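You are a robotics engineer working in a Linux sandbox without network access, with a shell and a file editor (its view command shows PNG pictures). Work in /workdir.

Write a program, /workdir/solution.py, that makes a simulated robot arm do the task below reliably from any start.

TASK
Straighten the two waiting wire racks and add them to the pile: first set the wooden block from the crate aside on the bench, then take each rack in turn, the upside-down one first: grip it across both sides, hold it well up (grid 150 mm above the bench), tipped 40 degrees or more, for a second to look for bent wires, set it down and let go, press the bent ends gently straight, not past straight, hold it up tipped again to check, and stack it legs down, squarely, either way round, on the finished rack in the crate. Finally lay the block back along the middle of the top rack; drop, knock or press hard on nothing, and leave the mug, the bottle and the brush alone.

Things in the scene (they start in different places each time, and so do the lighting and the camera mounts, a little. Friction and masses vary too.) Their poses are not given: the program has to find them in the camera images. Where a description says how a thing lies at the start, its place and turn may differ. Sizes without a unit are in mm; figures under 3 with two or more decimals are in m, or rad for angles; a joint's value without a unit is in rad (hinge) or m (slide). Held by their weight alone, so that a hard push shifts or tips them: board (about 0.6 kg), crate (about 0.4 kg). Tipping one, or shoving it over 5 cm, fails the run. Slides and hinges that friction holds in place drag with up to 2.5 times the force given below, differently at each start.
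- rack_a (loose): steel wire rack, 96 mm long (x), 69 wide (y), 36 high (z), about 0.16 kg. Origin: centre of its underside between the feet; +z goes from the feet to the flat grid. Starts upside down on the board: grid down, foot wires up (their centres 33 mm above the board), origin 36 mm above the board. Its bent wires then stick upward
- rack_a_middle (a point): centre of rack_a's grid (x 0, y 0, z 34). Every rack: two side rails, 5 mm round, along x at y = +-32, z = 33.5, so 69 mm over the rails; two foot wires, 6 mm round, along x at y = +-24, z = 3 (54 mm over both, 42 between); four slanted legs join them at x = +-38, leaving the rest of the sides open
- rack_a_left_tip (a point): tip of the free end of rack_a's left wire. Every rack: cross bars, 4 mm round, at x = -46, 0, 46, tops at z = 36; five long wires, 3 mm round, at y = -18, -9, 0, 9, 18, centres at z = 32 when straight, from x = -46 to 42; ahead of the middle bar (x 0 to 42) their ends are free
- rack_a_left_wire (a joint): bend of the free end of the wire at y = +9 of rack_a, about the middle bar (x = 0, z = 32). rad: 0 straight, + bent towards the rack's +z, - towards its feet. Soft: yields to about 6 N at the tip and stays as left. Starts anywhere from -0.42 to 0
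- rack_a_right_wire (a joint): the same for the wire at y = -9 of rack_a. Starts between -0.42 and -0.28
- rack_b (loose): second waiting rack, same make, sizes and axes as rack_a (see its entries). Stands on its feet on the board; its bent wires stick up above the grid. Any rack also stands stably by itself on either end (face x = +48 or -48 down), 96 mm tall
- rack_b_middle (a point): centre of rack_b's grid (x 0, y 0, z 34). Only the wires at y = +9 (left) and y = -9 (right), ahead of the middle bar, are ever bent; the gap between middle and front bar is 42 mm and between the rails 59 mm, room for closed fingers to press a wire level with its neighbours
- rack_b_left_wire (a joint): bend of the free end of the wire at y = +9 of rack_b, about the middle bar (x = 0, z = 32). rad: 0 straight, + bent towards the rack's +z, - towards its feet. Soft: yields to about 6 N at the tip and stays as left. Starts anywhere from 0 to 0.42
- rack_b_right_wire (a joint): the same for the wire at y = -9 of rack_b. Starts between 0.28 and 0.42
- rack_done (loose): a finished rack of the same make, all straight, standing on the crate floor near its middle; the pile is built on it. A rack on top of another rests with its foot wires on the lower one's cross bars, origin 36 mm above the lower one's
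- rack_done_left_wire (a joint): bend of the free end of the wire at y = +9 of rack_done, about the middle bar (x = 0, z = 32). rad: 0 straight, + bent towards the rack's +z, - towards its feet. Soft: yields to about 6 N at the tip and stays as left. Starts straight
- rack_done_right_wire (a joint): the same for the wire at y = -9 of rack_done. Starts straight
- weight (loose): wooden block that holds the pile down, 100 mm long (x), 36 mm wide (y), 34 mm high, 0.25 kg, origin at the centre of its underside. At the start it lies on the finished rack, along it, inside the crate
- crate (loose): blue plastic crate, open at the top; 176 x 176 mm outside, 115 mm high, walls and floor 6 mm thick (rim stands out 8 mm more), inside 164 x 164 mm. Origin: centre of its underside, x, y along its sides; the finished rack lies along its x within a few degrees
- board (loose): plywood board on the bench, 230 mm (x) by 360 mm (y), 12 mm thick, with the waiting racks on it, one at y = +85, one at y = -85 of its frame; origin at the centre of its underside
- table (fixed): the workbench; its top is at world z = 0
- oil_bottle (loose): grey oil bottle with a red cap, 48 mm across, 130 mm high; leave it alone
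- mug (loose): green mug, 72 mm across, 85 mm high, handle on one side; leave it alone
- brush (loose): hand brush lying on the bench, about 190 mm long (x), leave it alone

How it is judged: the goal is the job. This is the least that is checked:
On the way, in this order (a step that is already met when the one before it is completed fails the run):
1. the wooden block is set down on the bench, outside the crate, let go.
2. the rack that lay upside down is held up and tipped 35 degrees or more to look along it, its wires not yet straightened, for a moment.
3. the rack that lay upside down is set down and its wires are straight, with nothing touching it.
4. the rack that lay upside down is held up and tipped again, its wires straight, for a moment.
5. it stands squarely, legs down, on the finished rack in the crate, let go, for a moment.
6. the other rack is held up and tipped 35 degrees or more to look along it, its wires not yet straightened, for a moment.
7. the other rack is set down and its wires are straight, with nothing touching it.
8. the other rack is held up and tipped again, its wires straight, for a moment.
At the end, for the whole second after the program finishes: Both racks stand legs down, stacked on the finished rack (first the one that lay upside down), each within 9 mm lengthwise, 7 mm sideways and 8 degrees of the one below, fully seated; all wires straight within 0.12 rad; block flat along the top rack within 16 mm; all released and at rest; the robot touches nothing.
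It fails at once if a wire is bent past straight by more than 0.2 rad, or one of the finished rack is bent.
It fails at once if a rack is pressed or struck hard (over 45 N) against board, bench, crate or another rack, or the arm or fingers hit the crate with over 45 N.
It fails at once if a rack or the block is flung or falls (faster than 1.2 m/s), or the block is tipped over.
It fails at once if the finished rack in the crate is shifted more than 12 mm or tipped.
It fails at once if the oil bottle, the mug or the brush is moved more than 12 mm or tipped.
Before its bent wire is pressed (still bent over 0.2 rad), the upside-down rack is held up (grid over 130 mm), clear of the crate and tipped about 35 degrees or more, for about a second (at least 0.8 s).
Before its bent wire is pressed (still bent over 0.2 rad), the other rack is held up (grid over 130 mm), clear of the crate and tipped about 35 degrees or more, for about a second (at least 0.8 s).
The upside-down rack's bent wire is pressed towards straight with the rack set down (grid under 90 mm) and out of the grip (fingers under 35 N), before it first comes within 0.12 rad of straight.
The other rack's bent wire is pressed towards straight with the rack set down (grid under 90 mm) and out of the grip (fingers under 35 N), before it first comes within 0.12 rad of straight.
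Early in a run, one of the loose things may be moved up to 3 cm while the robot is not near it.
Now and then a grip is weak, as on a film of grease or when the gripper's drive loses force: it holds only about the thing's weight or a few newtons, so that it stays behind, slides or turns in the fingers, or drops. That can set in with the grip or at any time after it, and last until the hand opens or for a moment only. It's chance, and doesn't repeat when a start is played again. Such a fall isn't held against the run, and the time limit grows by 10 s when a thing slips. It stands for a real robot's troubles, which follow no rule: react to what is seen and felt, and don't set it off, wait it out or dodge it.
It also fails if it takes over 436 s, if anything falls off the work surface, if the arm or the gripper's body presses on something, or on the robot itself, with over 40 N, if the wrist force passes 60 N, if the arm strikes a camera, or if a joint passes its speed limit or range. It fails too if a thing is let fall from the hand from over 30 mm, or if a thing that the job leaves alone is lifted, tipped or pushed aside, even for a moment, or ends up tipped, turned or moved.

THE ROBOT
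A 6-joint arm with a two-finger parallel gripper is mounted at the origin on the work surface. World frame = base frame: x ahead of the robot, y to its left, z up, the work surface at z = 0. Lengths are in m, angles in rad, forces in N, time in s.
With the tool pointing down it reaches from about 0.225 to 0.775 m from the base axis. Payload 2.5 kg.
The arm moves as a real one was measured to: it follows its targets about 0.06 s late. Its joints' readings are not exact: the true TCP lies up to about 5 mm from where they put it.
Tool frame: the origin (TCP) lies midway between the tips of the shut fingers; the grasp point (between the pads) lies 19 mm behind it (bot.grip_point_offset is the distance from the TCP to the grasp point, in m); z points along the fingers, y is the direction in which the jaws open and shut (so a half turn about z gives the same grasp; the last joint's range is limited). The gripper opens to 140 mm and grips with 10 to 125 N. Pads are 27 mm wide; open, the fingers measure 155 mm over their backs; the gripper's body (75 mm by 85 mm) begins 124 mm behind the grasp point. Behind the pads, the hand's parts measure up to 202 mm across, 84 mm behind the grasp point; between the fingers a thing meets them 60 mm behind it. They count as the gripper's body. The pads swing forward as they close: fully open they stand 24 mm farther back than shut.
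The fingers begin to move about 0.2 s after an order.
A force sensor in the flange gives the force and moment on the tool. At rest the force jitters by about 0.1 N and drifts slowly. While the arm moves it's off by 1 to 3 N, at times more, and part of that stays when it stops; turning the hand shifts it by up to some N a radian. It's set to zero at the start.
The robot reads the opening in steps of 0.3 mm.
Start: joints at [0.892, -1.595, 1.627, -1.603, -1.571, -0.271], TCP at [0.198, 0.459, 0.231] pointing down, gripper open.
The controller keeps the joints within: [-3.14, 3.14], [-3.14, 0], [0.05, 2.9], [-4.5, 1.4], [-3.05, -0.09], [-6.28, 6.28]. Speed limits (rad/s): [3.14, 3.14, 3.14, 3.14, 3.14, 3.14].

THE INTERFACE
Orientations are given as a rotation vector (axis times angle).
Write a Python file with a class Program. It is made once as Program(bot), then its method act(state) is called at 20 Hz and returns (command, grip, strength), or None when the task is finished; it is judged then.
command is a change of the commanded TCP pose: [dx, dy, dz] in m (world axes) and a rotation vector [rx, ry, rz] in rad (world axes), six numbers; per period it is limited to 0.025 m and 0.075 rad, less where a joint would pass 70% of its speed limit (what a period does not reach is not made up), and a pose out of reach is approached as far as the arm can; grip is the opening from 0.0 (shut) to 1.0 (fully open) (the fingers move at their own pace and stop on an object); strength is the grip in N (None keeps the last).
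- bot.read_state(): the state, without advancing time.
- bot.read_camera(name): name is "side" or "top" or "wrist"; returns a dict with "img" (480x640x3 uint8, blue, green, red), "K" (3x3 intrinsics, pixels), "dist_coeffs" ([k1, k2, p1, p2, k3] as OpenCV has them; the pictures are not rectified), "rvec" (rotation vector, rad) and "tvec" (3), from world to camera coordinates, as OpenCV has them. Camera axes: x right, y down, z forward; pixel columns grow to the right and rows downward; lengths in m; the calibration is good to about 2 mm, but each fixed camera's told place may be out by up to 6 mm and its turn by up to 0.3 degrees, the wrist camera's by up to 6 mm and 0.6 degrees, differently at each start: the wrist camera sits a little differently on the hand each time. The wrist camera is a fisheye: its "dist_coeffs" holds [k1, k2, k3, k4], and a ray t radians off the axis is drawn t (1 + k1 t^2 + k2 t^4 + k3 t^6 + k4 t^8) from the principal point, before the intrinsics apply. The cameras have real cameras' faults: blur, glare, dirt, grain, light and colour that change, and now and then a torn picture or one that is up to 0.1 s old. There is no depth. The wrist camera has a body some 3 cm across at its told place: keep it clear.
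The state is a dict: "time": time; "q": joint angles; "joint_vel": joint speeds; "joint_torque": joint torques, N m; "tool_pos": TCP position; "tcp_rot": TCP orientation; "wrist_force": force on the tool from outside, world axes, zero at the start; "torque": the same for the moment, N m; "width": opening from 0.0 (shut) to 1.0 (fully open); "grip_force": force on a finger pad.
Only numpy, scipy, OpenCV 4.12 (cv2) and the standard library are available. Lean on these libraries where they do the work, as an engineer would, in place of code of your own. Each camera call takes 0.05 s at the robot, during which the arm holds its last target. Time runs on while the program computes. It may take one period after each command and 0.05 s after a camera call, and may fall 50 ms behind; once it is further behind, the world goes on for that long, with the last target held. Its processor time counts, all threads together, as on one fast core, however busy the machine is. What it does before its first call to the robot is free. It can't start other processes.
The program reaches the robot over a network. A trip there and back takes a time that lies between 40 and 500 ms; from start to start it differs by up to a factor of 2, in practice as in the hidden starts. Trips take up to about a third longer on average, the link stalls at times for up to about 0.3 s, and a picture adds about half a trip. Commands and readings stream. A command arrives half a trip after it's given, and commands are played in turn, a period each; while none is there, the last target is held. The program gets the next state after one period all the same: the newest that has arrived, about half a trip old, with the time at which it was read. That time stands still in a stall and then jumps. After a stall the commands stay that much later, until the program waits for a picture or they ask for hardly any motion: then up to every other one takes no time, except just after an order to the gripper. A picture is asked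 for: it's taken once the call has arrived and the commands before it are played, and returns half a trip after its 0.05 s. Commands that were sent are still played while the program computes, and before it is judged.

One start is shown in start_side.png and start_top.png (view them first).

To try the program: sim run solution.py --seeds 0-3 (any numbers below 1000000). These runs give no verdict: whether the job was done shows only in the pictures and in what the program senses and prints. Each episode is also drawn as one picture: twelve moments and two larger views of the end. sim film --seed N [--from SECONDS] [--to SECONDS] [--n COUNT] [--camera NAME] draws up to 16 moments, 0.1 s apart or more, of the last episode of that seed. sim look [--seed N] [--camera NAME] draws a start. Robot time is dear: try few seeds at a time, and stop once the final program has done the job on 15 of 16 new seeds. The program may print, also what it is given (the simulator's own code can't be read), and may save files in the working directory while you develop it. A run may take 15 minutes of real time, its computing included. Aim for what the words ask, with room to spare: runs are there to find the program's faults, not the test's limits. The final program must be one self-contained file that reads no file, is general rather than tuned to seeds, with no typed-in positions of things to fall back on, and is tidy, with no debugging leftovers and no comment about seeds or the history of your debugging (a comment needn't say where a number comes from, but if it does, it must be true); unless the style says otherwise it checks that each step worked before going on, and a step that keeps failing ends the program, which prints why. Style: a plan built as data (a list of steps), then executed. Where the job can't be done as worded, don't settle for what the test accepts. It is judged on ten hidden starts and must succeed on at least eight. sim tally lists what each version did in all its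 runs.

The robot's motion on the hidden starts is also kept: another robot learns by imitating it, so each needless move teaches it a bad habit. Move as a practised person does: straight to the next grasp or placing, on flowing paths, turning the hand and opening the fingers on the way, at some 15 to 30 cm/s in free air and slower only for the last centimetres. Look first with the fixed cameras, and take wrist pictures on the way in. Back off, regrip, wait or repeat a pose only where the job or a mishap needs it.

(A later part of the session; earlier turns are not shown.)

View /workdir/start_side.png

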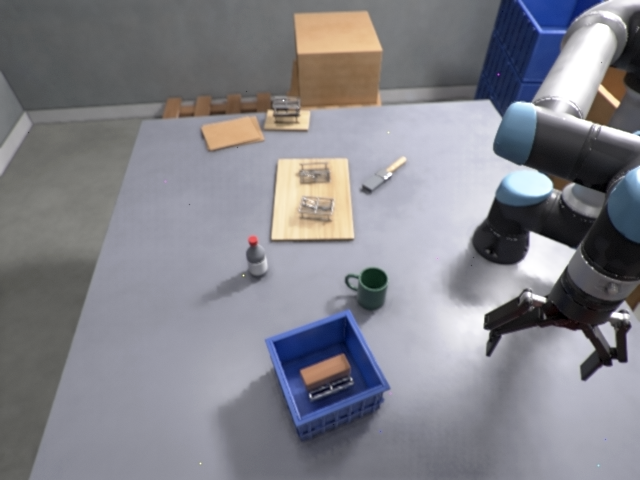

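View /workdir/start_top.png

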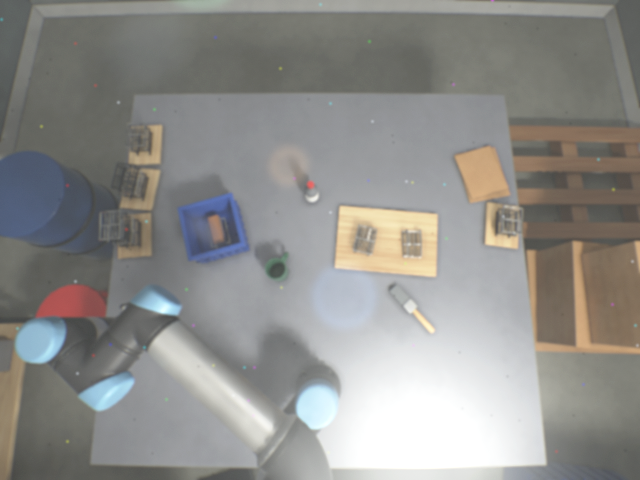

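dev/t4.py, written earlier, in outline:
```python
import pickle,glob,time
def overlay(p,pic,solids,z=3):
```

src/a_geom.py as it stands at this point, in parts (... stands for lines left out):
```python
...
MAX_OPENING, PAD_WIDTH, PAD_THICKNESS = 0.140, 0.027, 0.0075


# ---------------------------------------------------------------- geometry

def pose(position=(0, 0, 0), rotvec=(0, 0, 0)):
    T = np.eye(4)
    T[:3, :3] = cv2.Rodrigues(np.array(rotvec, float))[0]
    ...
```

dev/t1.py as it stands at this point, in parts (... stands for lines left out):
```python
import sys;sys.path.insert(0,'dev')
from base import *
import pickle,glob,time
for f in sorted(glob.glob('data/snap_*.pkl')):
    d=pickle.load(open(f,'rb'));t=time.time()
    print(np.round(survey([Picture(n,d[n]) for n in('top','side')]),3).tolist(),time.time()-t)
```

```bash
cd /workdir; cat > src/c_survey.py <<'E'

# ---------------------------------------------------------------- the layout, from the fixed cameras

CELL = 0.005
BENCH = np.stack(np.meshgrid(np.arange(0.05, 0.9, CELL), np.arange(-0.62, 0.62, CELL), [0.0],
                             indexing="ij"), -1)[:, :, 0]
BENCH_RADIUS = norm(BENCH, axis=-1)


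@dataclass
class Obstacle:
    centre: np.ndarray
    radius: float
    height: float


def tint(picture, height):
    """Blue, green and red maps of the plane at `height`, as log ratios to the bench's colour."""
    colour = picture.sample(BENCH + (0, 0, height))
    return np.moveaxis(np.nan_to_num(colour - np.nanmedian(colour[::4, ::4], (0, 1))), -1, 0)


def ramp(value, low, high):
    return np.clip((value - low) / (high - low), 0, 1)


def outside_rectangle(points, T, size):
    return np.max(np.abs(apply(inv(T), points)[..., :2]) - np.array(size) / 2, -1)


def best_cell(score):
    cell = np.unravel_index(np.where(BENCH_RADIUS < 0.85, score, -np.inf).argmax(), score.shape)
    return score[cell], BENCH[cell]


def find_rectangle(evidence, size, yaws):
    n = int((np.hypot(*size) / 2 + 0.02) / CELL)
    steps = np.arange(-n, n + 1) * CELL
    points = np.stack(np.meshgrid(steps, steps, [0.0], indexing="ij"), -1)[:, :, 0]
    found = []
    for yaw in yaws:
        out = outside_rectangle(points, turn("z", yaw), size)
        kernel = np.where(out < 0, 1.0, -1.0 * (out < 0.02)) / np.sum(out < 0)
        score, place = best_cell(cv2.filter2D(evidence, -1, kernel, borderType=cv2.BORDER_CONSTANT))
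        found.append((score, pose(place) @ turn("z", yaw)))
    return max(found, key=lambda item: item[0])


class Layout:
    """Where the board, the crate, the racks and the things to leave alone are, to within 2 cm."""

    def __init__(self, pictures):
        low, middle, high = ([tint(p, height) for p in pictures] for height in (BOARD_TOP, 0.06, CRATE_HEIGHT))
        wood = np.mean([ramp(r - b, 0.08, 0.18) for b, g, r in low], 0)
        blue = np.mean([ramp(b - r, 0.2, 0.35) for b, g, r in high], 0) ** 2
        green = np.mean([ramp(g - np.maximum(r, b), 0.03, 0.15) for b, g, r in middle], 0)
        red = np.mean([ramp(r - g - 2 * np.abs(g - b), 0.1, 0.4) for b, g, r in high], 0)
        board_score, self.board = find_rectangle(wood, BOARD_SIZE, radians(np.arange(-90, 90, 4)))
        crate_score, self.crate = find_rectangle(blue, (CRATE_RIM,) * 2, radians(np.arange(-45, 45, 4)))
        if board_score < 0.25 or crate_score < 0.25:
            raise Mishap("the board or the crate is not to be seen")
        mug, bottle = best_cell(blur(green, 0.02 / CELL))[1], best_cell(blur(red, 0.01 / CELL))[1]
        self.obstacles = [Obstacle(self.crate[:3, 3], CRATE_RIM / np.sqrt(2), CRATE_HEIGHT),
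                          Obstacle(mug, 0.065, 0.085), Obstacle(bottle, 0.035, 0.130)]
        self.clutter = np.all([self.not_bare(picture) for picture in pictures], 0)
        self.upside_down, self.upright = self.find_racks(pictures)

    @staticmethod
    def not_bare(picture):
        light = np.nan_to_num(picture.sample(BENCH).mean(-1), nan=9)
        light = cv2.medianBlur(light, 3)
        contrast = cv2.morphologyEx(light, cv2.MORPH_GRADIENT, np.ones((3, 3)))
        return ndimage.binary_dilation((contrast > 0.16) | (light > np.log(260)))

    def find_racks(self, pictures):
        """The poses of the two waiting racks, the upside-down one first."""
        slots = []
        for y in (RACK_SLOT, -RACK_SLOT):
            centre = apply(self.board, (0, y, BOARD_TOP + RACK_MIDDLE[2]))
            patches = [Patch(picture, centre, 0.10, 2.5 * MM) for picture in pictures]
            faces = []
            for roll in (np.pi, 0):
                poses = [pose(centre) @ turn("z", yaw) @ turn("x", roll) @ pose(-RACK_MIDDLE)
                         for yaw in radians(np.arange(-90, 90, 10))]
                found = [search(patch, rack_solids, poses, RACK_MIDDLE, 0.045)[0] for patch in patches]
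                faces.append((sum(match for match, _ in found), max(found, key=lambda item: item[0])[1]))
            slots.append(faces)
        down, up = max([(slots[0][0], slots[1][1]), (slots[1][0], slots[0][1])],
                       key=lambda pair: pair[0][0] + pair[1][0])
        return down[1], up[1]

    def free_spot(self, towards):
        """A bare place on the bench for the block, near the crate and on the way to `towards`."""
        crate, mug, bottle = self.obstacles
        to_crate, to_next = norm(BENCH - crate.centre, axis=-1), norm(BENCH - towards, axis=-1)
        room = np.min([outside_rectangle(BENCH, self.crate, (CRATE_RIM,) * 2) - 0.015,
                       outside_rectangle(BENCH, self.board, BOARD_SIZE) + 0.025,
                       ndimage.distance_transform_edt(~self.clutter) * CELL + 0.035]
                      + [norm(BENCH - thing.centre, axis=-1) - thing.radius for thing in (mug, bottle)], 0)
        cost = 3 * to_crate + to_next + 40 * np.maximum(0.105 - room, 0)
        return best_cell(np.where(np.abs(BENCH_RADIUS - 0.51) < 0.17, -cost, -np.inf))[1]

    def in_crate(self, point):
        return outside_rectangle(point, self.crate, (CRATE_INSIDE,) * 2) < 0

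    def floor(self, point):
        """Height of the surface under a point."""
        if self.in_crate(point):
            return CRATE_FLOOR
        return BOARD_TOP if outside_rectangle(point, self.board, BOARD_SIZE) < 0 else 0.0

E
cat > src/d_arm.py <<'E'

# ---------------------------------------------------------------- the arm

FAST, NEAR, SLOW, TURN_SPEED = 0.28, 0.15, 0.05, 1.05
HOLD_FORCE, SHUT_FORCE = 22.0, 15.0


def interpolate(times, poses, at):
    result = np.tile(np.eye(4), (len(at), 1, 1))
    poses = np.array(poses)
    result[:, :3, :3] = Slerp(times, Rotation.from_matrix(poses[:, :3, :3]))(at).as_matrix()
    for axis in range(3):
        result[:, axis, 3] = np.interp(at, times, poses[:, axis, 3])
    return result


def strain(T):
    """0 for a hand pose the arm takes easily; over 1 when it is stretched, folded up, low at the
    wrist or near the wrist's singularity."""
    wrist = apply(T, (0, 0, -0.343))
    radius = max(np.hypot(*wrist[:2]), 0.134)
    base = np.arctan2(wrist[1], wrist[0]) - np.arcsin(0.133 / radius)
    out, across = np.array([np.cos(base), np.sin(base), 0]), np.array([-np.sin(base), np.cos(base), 0])
    link = np.cross(T[:3, 2], across)
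    forearm = wrist - 0.1 * link / (norm(link) + 1e-9)
    reach = np.hypot(forearm @ out, forearm[2] - 0.163)
    excess = np.array([(reach - 0.70) / 0.06, (0.32 - forearm @ out) / 0.08,
                       (0.20 - forearm[2]) / 0.05, (0.5 - norm(link)) / 0.15])
    return np.sum(np.maximum(excess, 0) ** 2)


class Arm:
    """Turns waypoints into commands. Methods that take time are generators: they yield a command
    each period and are sent the next state."""

    def __init__(self, state):
        self.state = state
        self.T = self.measured()
        self.opening, self.strength = self.width(), HOLD_FORCE
        self.legs, self.forces = [], []
        self.span, self.doubts = None, 0

    def measured(self):
        return pose(self.state["tool_pos"], self.state["tcp_rot"])

    def width(self):
        return self.state["width"] * MAX_OPENING

    def end(self):
        return self.legs[-1][0] if self.legs else self.T

    def step(self, T):
        twist = Rotation.from_matrix(T[:3, :3] @ self.T[:3, :3].T).as_rotvec()
        command = np.r_[T[:3, 3] - self.T[:3, 3], twist]
        self.T = T
        self.state = yield command, min(self.opening / MAX_OPENING, 1.0), self.strength
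        self.forces = self.forces[-19:] + [self.state["wrist_force"][2]]
        if self.span is not None:
            self.doubts = self.doubts + 1 if self.width() < self.span - 0.006 else 0
            if self.doubts >= 2:
                raise Mishap("it slipped out of the fingers")

    def wait(self, seconds, until=lambda: False):
        for _ in range(round(seconds / PERIOD)):
            yield from self.step(self.T)
            if until():
                return True
        return False

    def queue(self, T, speed=FAST, opening=None):
        """Add a waypoint; the fingers are ordered to `opening` on setting out for it."""
        self.legs.append((T, speed, opening))

    def run(self, force_limit=20.0):
        """Pass through the queued waypoints in one flowing move. Stops early, returning True, if
        the hand is pushed up by more than `force_limit`."""
        legs, self.legs = self.legs, []
        if not legs:
            return False
        poses, times = [self.T] + [leg[0] for leg in legs], [0.0]
        for start, (end, speed, _) in zip(poses, legs):
            duration = max(norm(end[:3, 3] - start[:3, 3]) / speed, angle_between(start, end) / TURN_SPEED)
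            times.append(times[-1] + duration + 1e-4)
        window = np.hanning(11)[1:-1]
        clock = np.arange(-3, times[-1] / PERIOD + 5) * PERIOD
        path = ndimage.convolve1d(interpolate(times, poses, np.clip(clock, 0, times[-1])),
                                  window / window.sum(), axis=0, mode="nearest")
        path[:, :3, :3] = Rotation.from_matrix(path[:, :3, :3]).as_matrix()
        orders = [(time, leg[2]) for time, leg in zip(times, legs) if leg[2] is not None]
        resting = min(self.forces[-8:], default=0.0)
        for time, T in zip(clock, path):
            while orders and orders[0][0] <= time:
                self.opening = orders.pop(0)[1]
            descending = T[2, 3] < self.T[2, 3]
            yield from self.step(T)
            if descending and self.forces[-1] - np.median(self.forces + [resting]) > force_limit:
                return True
        return False

    def creep(self, depth, done, speed=0.004, lead=0.0014):
        """Feel down until done(); False if `depth` is used up first. The target never gets more
        than `lead` ahead of the last reading, which bounds the force however late that is."""
        lowest = self.T[2, 3] - depth
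        for _ in range(round((3 * depth / speed + 1) / PERIOD)):
            if done():
                return True
            reading, z = self.state["tool_pos"][2], self.T[2, 3]
            if z <= lowest + 1e-6:
                return (yield from self.wait(0.3, done))
            yield from self.step(shift(z=min(max(z - speed * PERIOD, reading - lead, lowest) - z, 0)) @ self.T)
        return True

    def force_level(self):
        return np.median(self.forces[-7:])

    def resync(self):
        """At rest in free air, take up any motion the controller left out."""
        measured = self.measured()
        still = np.abs(self.state["joint_vel"]).max() < 0.01
        if still and (norm(measured[:3, 3] - self.T[:3, 3]) > 0.002 or angle_between(measured, self.T) > 0.01):
            self.T = measured

E
cat > src/e_things.py <<'E'

# ---------------------------------------------------------------- the things, how they lie and are gripped

# A rack's stable attitudes, each given by the direction in the rack that then points up.
FACES = {"feet": (0, 0, 1), "grid": (0, 0, -1), "front": (-1, 0, 0), "back": (1, 0, 0),
         "left": (0, -0.967, 0.254), "right": (0, 0.967, 0.254)}
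MAX_LEAN, CRATE_LEAN = radians(66), radians(36)


def regrips(face, goal):
    """How many times a rack must be picked up to get it from `face` on to its feet or its grid."""
    if face in ("left", "right"):
        return 1 + regrips("feet", goal)
    return 0 if face == goal else 1 if face in ("front", "back") else 2


def face_of(T):
    return max(FACES, key=lambda face: T[2, :3] @ FACES[face])


def lean(hand, face):
    """How far from vertical a hand (pose in the thing's frame) is when the thing lies on `face`."""
    return np.arccos(np.clip(-hand[:3, 2] @ FACES[face], -1, 1))


def levelled(T, face, middle):
    """T turned the short way, about `middle`, to lie squarely on `face`."""
    rotation, _ = Rotation.align_vectors([(0, 0, 1)], [T[:3, :3] @ FACES[face]])
    return about(apply(T, middle), pose(rotvec=rotation.as_rotvec())) @ T


@dataclass
class Grip:
    hand: np.ndarray
    span: float


def grips_at(point, attitude, span, depth):
    """Both ways round of a grip whose pads reach `depth` past `point`."""
    return [Grip(pose(point) @ attitude @ turn("x", np.pi) @ shift(z=depth + pad_setback(span)) @ turn("z", spin), span)
            for spin in (0, np.pi)]


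def rack_grips():
    grips = []
    for angle in (0, 30, -30):
        grips += grips_at((0, 0, RAIL_Z), turn("y", radians(angle)), RAIL_SPAN, 0.014)
    for angle in (180, 135, -135):
        grips += grips_at((0, 0, FOOT_Z), turn("y", radians(angle)), FOOT_SPAN, 0.014)
    return grips


def end_grips():
    """Grips across a rack's ends, only for righting one that has fallen on its side."""
    return [grip for side in (-1, 1) for grip in grips_at(
        (0, 0.008 * side, 0.034), turn("x", -side * radians(32)) @ turn("z", np.pi / 2), 0.096, 0.012)]


@dataclass(eq=False)
class Thing:
    """`T` is where it is believed to lie; `state` says how well: "rough" (within a few cm),
    "placed" (within a few mm), "seen" (measured since it was last touched) or "lost"."""
    name: str
    T: np.ndarray
    state: str = "rough"

    def centre(self):
        return apply(self.T, self.middle)

    def extent(self, T):
        """Heights of its lowest and highest points at the pose T."""
        heights = apply(T, self.corners)[:, 2]
        return heights.min(), heights.max()

    def resting(self, T, face, floor):
        T = levelled(T, face, self.middle)
        return shift(z=floor - self.extent(T)[0]) @ T

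    def hull(self, grow=0.004):
        return [(apply(self.T, self.corners + grow * np.sign(self.corners - self.middle)), 0)]


class Block(Thing):
    middle, corners = BLOCK_SIZE * (0, 0, 0.5), BLOCK_CORNERS
    faces, good_match = ("feet",), 0.45
    grips = grips_at((0, 0, BLOCK_SIZE[2]), np.eye(4), BLOCK_SIZE[1], 0.024)

    def solids(self, T):
        return block_solids(T)


@dataclass(eq=False)
class Rack(Thing):
    """`bent_up` is the face on which its bent wires stick up; `bends` are their angles."""
    bent_up: str = "feet"
    bends: np.ndarray = field(default_factory=lambda: np.zeros(2))
    to_press: tuple = (True, True)
    front_known: bool = False

    middle = RACK_MIDDLE
    corners = np.vstack([box((-0.048, 0.048), (-0.0345, 0.0345), [0.036]), box((-0.048, 0.048), (-0.0257, 0.0257), [0])])
    faces, good_match = tuple(FACES), 0.40
    grips = rack_grips() + end_grips()

    def solids(self, T):
        return rack_solids(T, self.bends)

    def read_wires(self, patch, T):
        """The two wires' bends in the picture, the match, and the match of each bend tried."""
        angles = np.arange(-0.04, 0.45, 0.04) * FACES[self.bent_up][2]
        bends, matches = self.bends.copy(), np.zeros((2, len(angles)))
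        for wire in (1, 0):
            for i, bends[wire] in enumerate(angles):
                matches[wire, i] = patch.match(rack_solids(T, bends))
            bends[wire] = angles[matches[wire].argmax()]
        return bends, matches[0].max(), (np.abs(angles), matches)

E
cat > src/f_cell.py <<'E'

# ---------------------------------------------------------------- the skills

SHOW_HEIGHT, SHOW_TILT, SHOW_TIME = 0.165, radians(48), 1.2
FINGER_ROOM, HOVER = 0.018, 0.045
FLAT, IN_HAND, ANY = (9, 9, 3, 0, 0, 9), (9, 1, 9, 0.5, 9, 0.5), (9, 9, 9, 9, 9, 9)


def note(*words):
    print(*words)


def cheapest(options, cost):
    return min(options, key=cost)


def effort(start, end):
    """Cost of bringing the hand to `end`; it is best with the camera on the upper side."""
    return angle_between(start, end) + strain(end) + 0.6 * max(-end[2, 0], 0)


class Cell:
    """The robot, what it believes about the bench, and the steps of the job."""

    def __init__(self, bot, state):
        self.bot, self.arm = bot, Arm(state)
        self.layout = self.block = self.mount = self.correction = None
        self.racks, self.pile = {}, []
        self.held, self.in_hand = None, None

    # ------------------------------------------------------------ looking

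    def photo(self):
        """Finish the queued motion and take a wrist picture; `hand` is the hand's pose in it."""
        arm = self.arm
        if (yield from arm.run()):
            raise Mishap("the hand ran into something")
        yield from arm.wait(0.1)
        yield from arm.wait(1.0, lambda: arm.span is not None or abs(arm.width() - arm.opening) < 0.004)
        picture = Picture(self.bot.read_camera("wrist"), fisheye=True)
        arm.state = self.bot.read_state()
        arm.resync()
        picture.hand = picture.T @ inv(self.mount)
        picture.T = picture.T @ self.correction
        picture.hidden = linkage_solids(picture.hand, arm.width()) + pad_solids(picture.hand, arm.width(), 0.002)
        return picture

    def others(self, thing):
        return [other for other in [self.block, *self.racks.values(), *self.pile[:1]]
                if other is not thing and other.state != "lost"]

    def backdrop(self, thing):
        """What to leave out of the picture when looking for `thing`, and what to draw with it."""
        below = [rack for rack in self.pile if rack is not thing]
        hidden = [solid for other in self.others(thing) if other not in below for solid in other.hull()]
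        on_pile = isinstance(thing, Rack) and thing not in self.pile and self.layout.in_crate(thing.centre())
        return hidden, [solid for rack in below for solid in rack.solids(rack.T)] if on_pile else []

    def refine(self, picture, thing, T, solids, spread, hidden=(), axes=np.eye(4)):
        patch = Patch(picture, apply(T, thing.middle), 0.075, near=solids(T), hidden=hidden)
        return (*fit_pose([patch], solids, T, thing.middle, spread, axes), patch)

    def measure(self, picture, thing):
        """Find a resting thing near where it is believed to be; True if it is there."""
        hidden, below = self.backdrop(thing)
        if thing in self.pile:
            lower = [(inv(thing.T) @ rack.T, rack) for rack in self.pile]
            solids = lambda T: [solid for offset, rack in lower for solid in rack.solids(T @ offset)]
        else:
            solids = lambda T: thing.solids(T) + below
        spread = FLAT if isinstance(thing, Rack) and not self.layout.in_crate(thing.centre()) else (9, 9, 1, 0, 0, 9)
        T, match, patch = thing.T, 0.0, None
        if thing.state != "rough":
            T, match, patch = self.refine(picture, thing, T, solids, spread, hidden)
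        if match < 0.6:
            wide = Patch(picture, thing.centre(), 0.11, 1.5 * MM, hidden=hidden, soft=MM)
            limit = 90 if thing.state == "rough" and thing not in self.pile else 12
            poses = [about(thing.centre(), turn("z", yaw)) @ thing.T for yaw in radians(np.arange(-limit, limit + 1, 6))]
            start = search(wide, thing.solids, poses, thing.middle, 0.048)[0][1]
            T, match, patch = max([(T, match, patch), self.refine(picture, thing, start, solids, spread, hidden)],
                                  key=lambda result: result[1])
        self.trace("measure", thing, picture, patch, solids(T), T, match)
        if match < thing.good_match:
            return False
        if thing in self.pile:
            for offset, rack in lower:
                rack.T = T @ offset
        thing.T, thing.state, thing.patch = T, "seen", patch
        return True

    def trace(self, *args):
        pass

    def read_front(self, rack):
        """From its latest picture, tell which end of the rack has the free wires, and their bends."""
        readings = [(T, *rack.read_wires(rack.patch, T)) for T in (rack.T, rack.T @ turn("z", np.pi))]
        rack.T, rack.bends, _, (angles, matches) = max(readings, key=lambda reading: reading[2])
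        rack.to_press = tuple(angles[row > row.max() - 0.008].max() > 0.06 for row in matches)
        rack.front_known = True
        self.trace("front", rack, [r[1:3] for r in readings], rack.to_press)

    def view_from_side(self, thing):
        """A hand pose short of the thing, on the side the hand comes from, that shows it whole."""
        start, centre = self.arm.end(), thing.centre()
        yaw = heading(thing.T, 1) - np.pi / 2 if face_of(thing.T) not in ("left", "right") else heading(thing.T)
        frame = pose(centre) @ turn("z", heading(start) + wrap(yaw - heading(start), np.pi))
        side = np.copysign(0.075 if isinstance(thing, Rack) else 0.02, apply(inv(frame), start[:3, 3])[1])
        height = max(thing.extent(thing.T)[1] + 0.055, (CRATE_HEIGHT + 0.025) * self.layout.in_crate(centre))
        return frame @ shift(-0.02, side, height - centre[2]) @ turn("x", np.pi)

    def look(self, thing, view=None, opening=None):
        """Go to a view of a resting thing and measure it; hunt for it if it is not there."""
        if thing.state != "lost":
            self.travel(self.view_from_side(thing) if view is None else view, opening, around=thing)
            for _ in range(2):
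                if self.measure((yield from self.photo()), thing):
                    return
            note(f"the {thing.name} is not where it was expected")
        yield from self.hunt(thing)

    def hunt(self, thing):
        """Search the surroundings for a thing that may lie any way up."""
        thing.state = "lost"
        last = thing.centre() * (1, 1, 0)
        hidden = [solid for other in self.others(thing) if other not in self.pile for solid in other.hull()]
        attitudes = [(face, turn("z", yaw) @ levelled(turn("x", 0.01), face, (0, 0, 0)))
                     for face in thing.faces if face not in ("back", "right")
                     for yaw in radians(np.arange(0, 180 if face in ("feet", "grid") else 360, 9))]
        yaw = heading(self.arm.end())
        for turned in (0, np.pi / 2):
            self.travel(pose(last) @ turn("z", yaw + turned) @ shift(-0.07, 0, 0.15) @ turn("x", np.pi), MAX_OPENING)
            picture = yield from self.photo()
            best = (None, 0.0, None)
            for offset in sorted(box(*[np.arange(-2, 3) * 0.07] * 2, [0]), key=norm)[:21]:
                place = last + offset
                floor = self.support(place, thing)
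                wide = Patch(picture, place + (0, 0, floor + 0.025), 0.105, 1.5 * MM, hidden=hidden, soft=MM)
                poses = [thing.resting(pose(place) @ A @ pose(-thing.middle), face, floor) for face, A in attitudes]
                for _, T in search(wide, thing.solids, poses, thing.middle, 0.04)[:2]:
                    centre = apply(T, thing.middle)
                    if self.support(centre, thing) - floor > 0.02 or floor - self.support(centre, thing) > 0.02:
                        continue
                    best = max(best, self.refine(picture, thing, T, thing.solids, ANY, hidden), key=lambda r: r[1])
                if best[1] > 0.62:
                    break
            T, match, patch = best
            if T is not None:
                self.trace("hunt", thing, picture, patch, thing.solids(T), T, match)
            if match > thing.good_match:
                square = levelled(T, face_of(T), thing.middle)
                thing.T = square if angle_between(square, T) < radians(4) else T
                thing.state, thing.patch, thing.front_known = "seen", patch, False
                return
        raise Mishap(f"the {thing.name} cannot be found")

    def feel_and_see_load(self, picture):
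        """Measure how the held thing sits in the fingers; returns how far it has turned."""
        thing, hand = self.held, picture.hand
        expected = hand @ self.in_hand
        T, match, patch = self.refine(picture, thing, expected, thing.solids, IN_HAND, axes=hand)
        if match < 0.5:
            grasp = apply(hand, (0, 0, -0.02))
            wide = Patch(picture, apply(expected, thing.middle), 0.10, 1.5 * MM, soft=MM)
            poses = [about(grasp, pose(rotvec=hand[:3, 1] * angle)) @ expected for angle in radians(np.arange(-96, 97, 8))]
            for _, start in search(wide, thing.solids, poses, thing.middle, 0.035, hand[:3, 2])[:3]:
                start = pose(hand[:3, 1] * ((expected - start)[:3, 3] @ hand[:3, 1])) @ start
                result = self.refine(picture, thing, start, thing.solids, IN_HAND, axes=hand)
                if result[1] > match + 0.08:
                    T, match, patch = result
        self.trace("held", thing, picture, patch, thing.solids(T), T, match, inv(hand) @ T, self.in_hand)
        if match > 0.25:
            self.in_hand, thing.patch = inv(hand) @ T, patch
        thing.T = hand @ self.in_hand

    # ------------------------------------------------------------ moving

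    def support(self, point, thing):
        """Height on which `thing` would rest at a point."""
        below = [rack for rack in self.pile if rack is not thing]
        if below and self.layout.in_crate(point):
            return below[-1].extent(below[-1].T)[1]
        return self.layout.floor(point)

    def headroom(self, T, obstacles):
        """How much the hand at T must rise to pass over everything with room to spare."""
        half = max(self.arm.opening, self.arm.span or 0) / 2 + PAD_THICKNESS
        parts = [(box((-0.0135, 0.0135), (-half, 0, half), [0]), 0.0), (box([0], (-half, half), [-0.08]), 0.03),
                 (box([0], [0], (-0.16, -0.24, -0.32)), 0.05), (self.mount[None, :3, 3], 0.02)]
        if self.held:
            parts.append((apply(self.in_hand, self.held.corners), 0.0))
        points = apply(T, np.vstack([points for points, _ in parts]))
        radii = np.concatenate([np.full(len(points), radius) for points, radius in parts])
        under = np.full(len(points), BOARD_TOP)
        for obstacle in obstacles:
            over = norm((points - obstacle.centre)[:, :2], axis=1) < obstacle.radius + radii + 0.02
            under[over] = np.maximum(under[over], obstacle.height)
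        return max(np.max(under + 0.02 + radii - points[:, 2]), 0.0)

    def obstacles(self, lower=None):
        things = [Obstacle(thing.centre(), 0.055, thing.extent(thing.T)[1] - (0.07 if thing is lower else 0.008))
                  for thing in self.others(self.held)]
        return self.layout.obstacles + things

    def travel(self, goal, opening=None, around=None):
        """Queue the lowest smooth arch to `goal` that clears everything. The open fingers may stay
        on either side of the thing `around` if the hand only swings in their plane."""
        start = self.arm.end()
        sideways = abs((goal - start)[:3, 3] @ start[:3, 1])
        astride = around is not None and start[:3, 1] @ goal[:3, 1] > 0.995 and sideways < 0.004 and self.arm.opening > 0.04
        obstacles = self.obstacles(around if astride else None)
        shares = np.linspace(0, 1, 21)
        path = [shift(z=self.headroom(T, obstacles)) @ T for T in interpolate([0, 1], [start, goal], shares)]
        heights = np.array([T[2, 3] for T in path])
        corners = [0]
        while corners[-1] < len(path) - 1:
            i = corners[-1]
            slopes = (heights[i + 1:] - heights[i]) / (shares[i + 1:] - shares[i])
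            corners.append(i + 1 + np.flatnonzero(slopes > slopes.max() - 1e-6)[-1])
        for n, i in enumerate(corners):
            self.arm.queue(path[i], FAST, opening if n == 1 else None)
        self.arm.queue(goal, 0.2)

    # ------------------------------------------------------------ gripping and setting down

    def choose_grip(self, thing, T, goal, start):
        """The grip on a thing at T that best takes it towards lying on `goal`: (cost, grip)."""
        face = face_of(T)

        def cost(grip):
            faces = [f for f in thing.faces if lean(grip.hand, f) < MAX_LEAN]
            after = min(regrips(f, goal) * 10 + lean(grip.hand, f) for f in faces)
            return after + lean(grip.hand, face) + effort(start, T @ grip.hand)

        grips = [grip for grip in thing.grips if lean(grip.hand, face) < MAX_LEAN
                 and (grip.span > 0.09) == (face in ("left", "right"))]
        return min(((cost(grip), grip) for grip in grips), key=lambda item: item[0])

    def look_from_grip(self, thing, goal):
        _, grip = self.choose_grip(thing, thing.T, goal, self.arm.end())
        yield from self.look(thing, thing.T @ grip.hand @ shift(z=-HOVER), grip.span + FINGER_ROOM + 0.006)

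    def pick(self, thing, goal="feet"):
        arm = self.arm
        if thing.state == "placed" and not self.layout.in_crate(thing.centre()):
            yield from self.look_from_grip(thing, goal)
        elif thing.state != "seen":
            yield from self.look(thing, opening=RAIL_SPAN + FINGER_ROOM)
        if isinstance(thing, Rack) and not thing.front_known:
            self.read_front(thing)
        _, grip = self.choose_grip(thing, thing.T, goal, arm.end())
        target = thing.T @ grip.hand
        opening = grip.span + FINGER_ROOM
        above = target @ shift(z=-0.032)
        if norm((arm.end() - above)[:3, 3]) > 0.025 or angle_between(arm.end(), above) > 0.2:
            self.travel(above, opening)
        arm.queue(target @ shift(z=-0.012), NEAR, opening)
        arm.queue(target, SLOW * 1.4)
        thing.state = "placed"
        if (yield from arm.run(10.0)):
            raise Mishap(f"the fingers ran into the {thing.name}")
        arm.opening, arm.strength = 0.0, HOLD_FORCE
        yield from arm.wait(1.5, lambda: arm.state["grip_force"] > 0.5 * HOLD_FORCE and arm.width() < grip.span + 0.003)
        if abs(arm.width() - grip.span) > 0.004:
            raise Mishap(f"the fingers closed to {arm.width() / MM:.0f} mm on the {thing.name}")
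        self.held, self.in_hand, arm.span = thing, inv(grip.hand), grip.span
        arm.queue(shift(z=0.012) @ arm.T, NEAR)

    def set_down(self, T):
        """Lower the held thing to the pose T until it is felt to touch, and let go."""
        arm, thing = self.arm, self.held
        target = T @ inv(self.in_hand)
        self.travel(shift(z=0.022) @ target)
        arm.queue(shift(z=0.010) @ target, 0.1)
        arm.queue(shift(z=0.003) @ target, 0.03)
        early = yield from arm.run(7.0)
        if early and arm.T[2, 3] > target[2, 3] + 0.03:
            raise Mishap(f"the {thing.name} ran into something")
        free = arm.force_level()
        touched = early or (yield from arm.creep(0.012, lambda: arm.forces[-1] > free + 3.5))
        self.trace("touch", thing, (arm.state["tool_pos"][2] - target[2, 3]) / MM, early, touched)
        thing.T = shift(z=np.clip(arm.state["tool_pos"][2] - target[2, 3], -0.003, 0.003)) @ T
        yield from self.let_go()
        if not touched:
            raise Mishap(f"the {thing.name} was not felt to touch down")

    def let_go(self):
        arm = self.arm
        span, self.held.state = arm.span, "placed"
        self.held = arm.span = None
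        arm.opening = span + FINGER_ROOM
        yield from arm.wait(0.35)
        arm.queue(shift(z=0.02) @ arm.T, NEAR)

    def put_on_board(self, rack, face, goal):
        """Set the held rack on `face` at its place on the board, turned to suit the next grip."""
        now = self.arm.end()
        T = rack.resting(now @ self.in_hand, face, BOARD_TOP)
        T = pose((rack.home - apply(T, rack.middle)) * (1, 1, 0)) @ T

        def cost(T):
            hand = T @ inv(self.in_hand)
            return (angle_between(now, hand) + strain(hand) + 20 * self.headroom(shift(z=0.03) @ hand, self.obstacles())
                    + self.choose_grip(rack, T, goal, hand)[0])

        yield from self.set_down(cheapest([about(rack.home, turn("z", yaw)) @ T
                                           for yaw in radians(np.arange(-180, 180, 15))], cost))

    def can_rest(self, face, limit=MAX_LEAN):
        """Whether the held thing can be set on `face` without the fingers touching down first."""
        hand = inv(self.in_hand)
        tips = box((-PAD_WIDTH / 2, PAD_WIDTH / 2), [0], [-pad_setback(self.arm.span)])
        T = self.held.resting(np.eye(4) @ turn("x", 0.01), face, 0.0)
        return lean(hand, face) < limit and apply(T @ hand, tips)[:, 2].min() > 0.003

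    def hold_for(self, rack, goal, limit=MAX_LEAN):
        """Get the rack into a grip from which it can be set on `goal`, by way of its end if need be."""
        for _ in range(4):
            if self.held is not rack:
                yield from self.pick(rack, goal)
            if self.can_rest(goal, limit):
                return
            yield from self.put_towards(rack, goal)
        raise Mishap(f"the {rack.name} cannot be turned on to its {goal}")

    def put_towards(self, rack, goal):
        hand = inv(self.in_hand)
        face = cheapest(("feet", "grid", "front", "back"),
                        lambda f: 100 * (not self.can_rest(f)) + 10 * regrips(f, goal) + lean(hand, f))
        yield from self.put_on_board(rack, face, goal)

    def show(self, rack):
        """Hold the rack well up and tipped, and look at it there."""
        arm = self.arm
        now = arm.end()
        T = now @ self.in_hand
        flat = levelled(T, "feet" if T[2, 2] > 0 else "grid", rack.middle)
        options = []
        for tilt, yaw in itertools.product((SHOW_TILT, -SHOW_TILT), radians(np.arange(-90, 91, 15))):
            T = turn("z", yaw) @ flat @ turn("y", tilt)
            options.append(pose(rack.home + (0, 0, SHOW_HEIGHT) - apply(T, (0, 0, RAIL_Z))) @ T @ inv(self.in_hand))
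        self.travel(cheapest(options, lambda hand: effort(now, hand) + 0.5 * (1 + hand[2, 2])))
        picture = yield from self.photo()
        since = arm.state["time"]
        self.feel_and_see_load(picture)
        yield from arm.wait(SHOW_TIME, lambda: arm.state["time"] > since + SHOW_TIME - 0.3)
        if abs(rack.T[2, 2]) > np.cos(radians(41)) or apply(rack.T, (0, 0, RAIL_Z))[2] < 0.15:
            raise Mishap(f"the {rack.name} has turned in the fingers")

    def press(self, rack):
        """Press each bent end level with the middle wire, one at a time, with the shut fingers."""
        arm = self.arm
        up = FACES[rack.bent_up][2]
        T = levelled(rack.T, rack.bent_up, rack.middle)
        attitude = cheapest([turn("z", heading(T) + spin) @ turn("x", np.pi) for spin in (0, np.pi)],
                            lambda A: angle_between(A, arm.end()))
        level, felt = apply(T, (0, 0, WIRE_Z + up * WIRE_RADIUS))[2], False

        def at(x, wire, height):
            return pose(np.r_[apply(T, (x, 0.62 * WIRE_Y[wire], 0))[:2], level + height]) @ attitude

        arm.opening, arm.strength = 0.0, SHUT_FORCE
        wires = [wire for wire in (1, 0) if rack.to_press[wire]]
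        arm.queue(at(0.026, wires[0], max(rack.extent(T)[1] - level, 0.02) + 0.012), NEAR)
        yield from arm.run()
        if not (yield from arm.wait(1.5, lambda: arm.width() < 0.03)):
            raise Mishap("the fingers do not shut")
        free = arm.force_level()
        rack.state = "placed"
        for wire in wires:
            arm.queue(at(0.026, wire, 0.021), 0.08)
            arm.queue(at(0.0275, wire, 0.007), 0.03)
            arm.queue(at(0.028, wire, 0.002 if felt else 0.004), 0.015)
            if (yield from arm.run(24.0)):
                raise Mishap("the fingers met more than a wire")
            yield from arm.wait(0.1)
            yielding = np.max(arm.forces[-4:]) - free
            stop = 22.0 if felt else min(yielding + 5.0, 22.0)
            reached = yield from arm.creep(0.003 if felt else 0.0075, lambda: (
                arm.forces[-1] - free > stop or felt and arm.state["tool_pos"][2] < level + 0.0008), 0.003, 0.002)
            self.trace("press", wire, yielding, arm.forces[-1] - free, (arm.state["tool_pos"][2] - level) / MM, reached)
            if reached and not felt:
                level, felt = arm.state["tool_pos"][2], True
            arm.queue(at(0.028, wire, 0.021), 0.08)
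        arm.queue(at(0.028, wires[-1], rack.extent(T)[1] - level + 0.012), NEAR) if up < 0 else None
        rack.bends = np.zeros(2)

    def check_wires(self, rack):
        bends, _, (angles, matches) = rack.read_wires(rack.patch, rack.T)
        gains = matches[:, angles > 0.18].max(1) - matches[:, angles < 0.1].max(1)
        self.trace("wires", rack, bends, gains)

    def over_pile(self, thing):
        """Carry the held thing to the crate's edge and, from there, measure it and the pile.
        Returns where it is to go."""
        top, start = self.pile[-1], self.arm.end()

        def seats():
            return [levelled(top.T, "feet", top.middle) @ shift(z=RACK_HEIGHT) @ turn("z", spin) for spin in (0, np.pi)]

        def hand_at(T):
            return T @ inv(self.in_hand)

        way = cheapest((0, 1), lambda i: effort(start, hand_at(seats()[i])) + 2 * strain(hand_at(seats()[i])))
        hand = hand_at(seats()[way])
        side = np.copysign(0.075, (start - hand)[:3, 3] @ hand[:3, 1]) * hand[:3, 1]
        back = -(0.03 + 0.07 * hand[2, 0]) * np.r_[hand[:2, 0], 0]
        view = pose(side + back) @ hand
        self.travel(shift(z=self.headroom(view, self.obstacles())) @ view)
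        for _ in range(2):
            picture = yield from self.photo()
            self.feel_and_see_load(picture)
            if self.measure(picture, top):
                return seats()[way]
        raise Mishap("the pile cannot be seen")

    def check_seat(self, thing, lengthwise, sideways, yaw):
        """Look at a thing just laid on the pile."""
        hand = self.arm.end()
        view = pose(np.r_[hand[:2, 3], max(CRATE_HEIGHT, thing.extent(thing.T)[1]) + 0.04]) @ turn("z", heading(hand)) @ turn("x", np.pi)
        self.arm.queue(shift(z=view[2, 3] - hand[2, 3] - 0.015) @ hand)
        self.arm.queue(view @ shift(x=-0.02))
        yield from self.look(thing, view @ shift(x=-0.02))
        offset = inv(self.pile[-1].T) @ thing.T
        errors = np.abs([*offset[:2, 3], wrap(heading(offset), np.pi), offset[2, 3] - RACK_HEIGHT,
                         np.arccos(min(offset[2, 2], 1))])
        self.trace("seat", thing, errors * (1e3, 1e3, 57.3, 1e3, 57.3))
        if np.any(errors > (lengthwise, sideways, yaw, 0.008, radians(5))):
            raise Mishap(f"the {thing.name} does not sit squarely on the pile")

    # ------------------------------------------------------------ the steps

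    def survey(self):
        arm = self.arm
        yield from arm.wait(PERIOD)
        fixed = [Picture(self.bot.read_camera(name)) for name in ("top", "side")]
        wrist = Picture(self.bot.read_camera("wrist"), fisheye=True)
        self.mount = inv(arm.T) @ wrist.T
        self.correction, match = calibrate(wrist, arm.T, arm.width())
        if match < 0.55:
            raise Mishap("the fingertips cannot be made out")
        self.layout = layout = Layout(fixed)
        self.racks = {"upside-down rack": Rack("upside-down rack", layout.upside_down, bent_up="grid"),
                      "upright rack": Rack("upright rack", layout.upright, bent_up="feet")}
        for rack in self.racks.values():
            rack.bends = np.zeros(2)
            rack.home = rack.centre() * (1, 1, 0)
        self.pile = [Rack("finished rack", layout.crate @ shift(z=CRATE_FLOOR))]
        self.block = Block("block", layout.crate @ shift(z=CRATE_FLOOR + RACK_HEIGHT))

    def set_block_aside(self):
        block, base = self.block, self.pile[0]
        if base.state == "rough":
            self.travel(self.view_from_side(block), BLOCK_SIZE[1] + 0.05)
            picture = yield from self.photo()
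            if not self.measure(picture, block):
                raise Mishap("the block cannot be seen in the crate")
            base.T = shift(z=-RACK_HEIGHT) @ block.T
            if not self.measure(picture, base):
                raise Mishap("the finished rack cannot be seen")
        if self.held is not block:
            yield from self.pick(block)
        spot = self.layout.free_spot(self.racks["upside-down rack"].home)
        yield from self.set_down(pose(spot) @ turn("z", heading(self.arm.end() @ self.in_hand)))

    def inspect(self, name):
        rack = self.racks[name]
        if self.held is not rack:
            first = rack.state == "rough"
            yield from self.pick(rack, rack.bent_up)
            if first:
                rack.home = rack.centre() * (1, 1, 0)
        yield from self.show(rack)

    def straighten(self, name):
        rack = self.racks[name]
        if self.held is rack or face_of(rack.T) != rack.bent_up:
            yield from self.hold_for(rack, rack.bent_up)
            yield from self.put_on_board(rack, rack.bent_up, "feet")
        yield from self.look_from_grip(rack, rack.bent_up)
        if face_of(rack.T) != rack.bent_up:
            raise Mishap(f"the {rack.name} lies the wrong way up")
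        yield from self.press(rack)
        yield from self.look_from_grip(rack, "feet")
        self.check_wires(rack)

    def check(self, name):
        rack = self.racks[name]
        if self.held is not rack:
            yield from self.pick(rack)
        yield from self.show(rack)
        self.check_wires(rack)

    def stack(self, name):
        rack = self.racks[name]
        yield from self.hold_for(rack, "feet", CRATE_LEAN)
        seat = yield from self.over_pile(rack)
        if not self.can_rest("feet", CRATE_LEAN + radians(4)):
            raise Mishap(f"the {rack.name} has turned in the fingers")
        yield from self.set_down(seat)
        yield from self.check_seat(rack, 0.006, 0.0045, radians(5))
        self.pile.append(rack)

    def lay_block_back(self):
        if self.held is not self.block:
            self.block.state = "rough" if self.block.state == "placed" else self.block.state
            yield from self.pick(self.block)
        yield from self.set_down((yield from self.over_pile(self.block)))
        yield from self.check_seat(self.block, 0.009, 0.009, radians(8))

    def recover(self):
        """After a mishap, leave the hand empty and clear of things."""
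        arm, thing = self.arm, self.held
        arm.legs = []
        if thing is not None and arm.width() > arm.span - 0.006:
            arm.queue(shift(z=0.02) @ arm.T, NEAR)
            if isinstance(thing, Rack):
                yield from self.put_towards(thing, face_of(arm.T @ self.in_hand))
            return
        if thing is not None:
            thing.T, thing.state = arm.measured() @ self.in_hand, "lost"
            self.held = arm.span = None
        arm.queue(shift(z=0.03) @ arm.T, NEAR)


# ---------------------------------------------------------------- the plan

@dataclass
class Step:
    title: str
    action: object
    args: tuple = ()


def make_plan():
    plan = [Step("survey the bench", Cell.survey), Step("set the block aside", Cell.set_block_aside)]
    for rack in ("upside-down rack", "upright rack"):
        plan += [Step(f"inspect the {rack}", Cell.inspect, (rack,)),
                 Step(f"straighten the {rack}", Cell.straighten, (rack,)),
                 Step(f"check the {rack}", Cell.check, (rack,)),
                 Step(f"stack the {rack}", Cell.stack, (rack,))]
    return plan + [Step("lay the block back", Cell.lay_block_back)]


def execute(plan, cell, tries=4):
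    for step in plan:
        for attempt in range(tries):
            try:
                if attempt:
                    yield from cell.recover()
                yield from step.action(cell, *step.args)
                note(f"{cell.arm.state['time']:5.1f} s  done: {step.title}")
                break
            except Mishap as mishap:
                note(f"{cell.arm.state['time']:5.1f} s  {step.title}: {mishap}")
        else:
            note(f"giving up: could not {step.title} in {tries} tries")
            return


class Program:
    def __init__(self, bot):
        self.bot, self.job = bot, None

    def act(self, state):
        try:
            if self.job is None:
                self.job = execute(make_plan(), Cell(self.bot, state))
                return next(self.job)
            return self.job.send(state)
        except StopIteration:
            return None
E
python3 - <<'E'
s=open('/workdir/src/a_geom.py').read()
s=s.replace('''

# ---------------------------------------------------------------- geometry''','''

class Mishap(Exception):
    """A step's check failed."""


# ---------------------------------------------------------------- geometry''')
open('/workdir/src/a_geom.py','w').write(s)
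E
cat > dev/t6.py <<'E'
import sys;sys.path.insert(0,'dev')
from t4 import *
exec(open('src/c_survey.py').read())
out=[]
for f in sorted(glob.glob('data/snap_*.pkl')):
    d=pickle.load(open(f,'rb'));P=[Picture(d[n]) for n in('top','side')];t=time.time();L=Layout(P);s=L.free_spot(L.upside_down[:3,3]*(1,1,0));print(time.time()-t,s)
    I=np.nan_to_num(np.exp(P[0].sample(BENCH)));I[L.clutter,2]=255;I=cv2.resize(np.clip(I,0,255).astype('u1'),None,fx=2.5,fy=2.5)
    uv=lambda p:(int((p[1]+.62)/CELL*2.5),int((p[0]-.05)/CELL*2.5))
    for o in L.obstacles: cv2.circle(I,uv(o.centre),int(o.radius*500),(0,255,255))
    cv2.circle(I,uv(s),25,(0,255,0),2)
    for T,c in((L.upside_down,(255,0,0)),(L.upright,(255,255,255))): cv2.line(I,uv(apply(T,(-.05,0,0))),uv(apply(T,(.05,0,0))),c,2)
    cv2.polylines(I,[np.array([uv(p) for p in apply(L.board,box((-.115,.115),(-.18,.18),[0]))[[0,1,3,2]]])],True,(0,255,255))
    out.append(I)
cv2.imwrite('m.png',np.vstack([np.hstack(out[i:i+3]) for i in range(0,12,3)]))
E
OMP_NUM_THREADS=1 python3 dev/t6.py
```

View /workdir/m.png

```text
0.454697847366333 [0.51 0.12 0.  ]
0.38065242767333984 [0.51 0.02 0.  ]
0.36313915252685547 [0.57 0.16 0.  ]
0.4186520576477051 [0.52 0.1  0.  ]
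0.4430358409881592 [0.58 0.15 0.  ]
0.4393739700317383 [0.51 0.06 0.  ]
0.42988157272338867 [0.56 0.05 0.  ]
0.4324219226837158 [0.58 0.11 0.  ]
0.41962170600891113 [0.55 0.09 0.  ]
0.4247167110443115 [0.37 0.28 0.  ]
0.42516136169433594 [0.55 0.08 0.  ]
0.35870838165283203 [0.51 0.01 0.  ]
```

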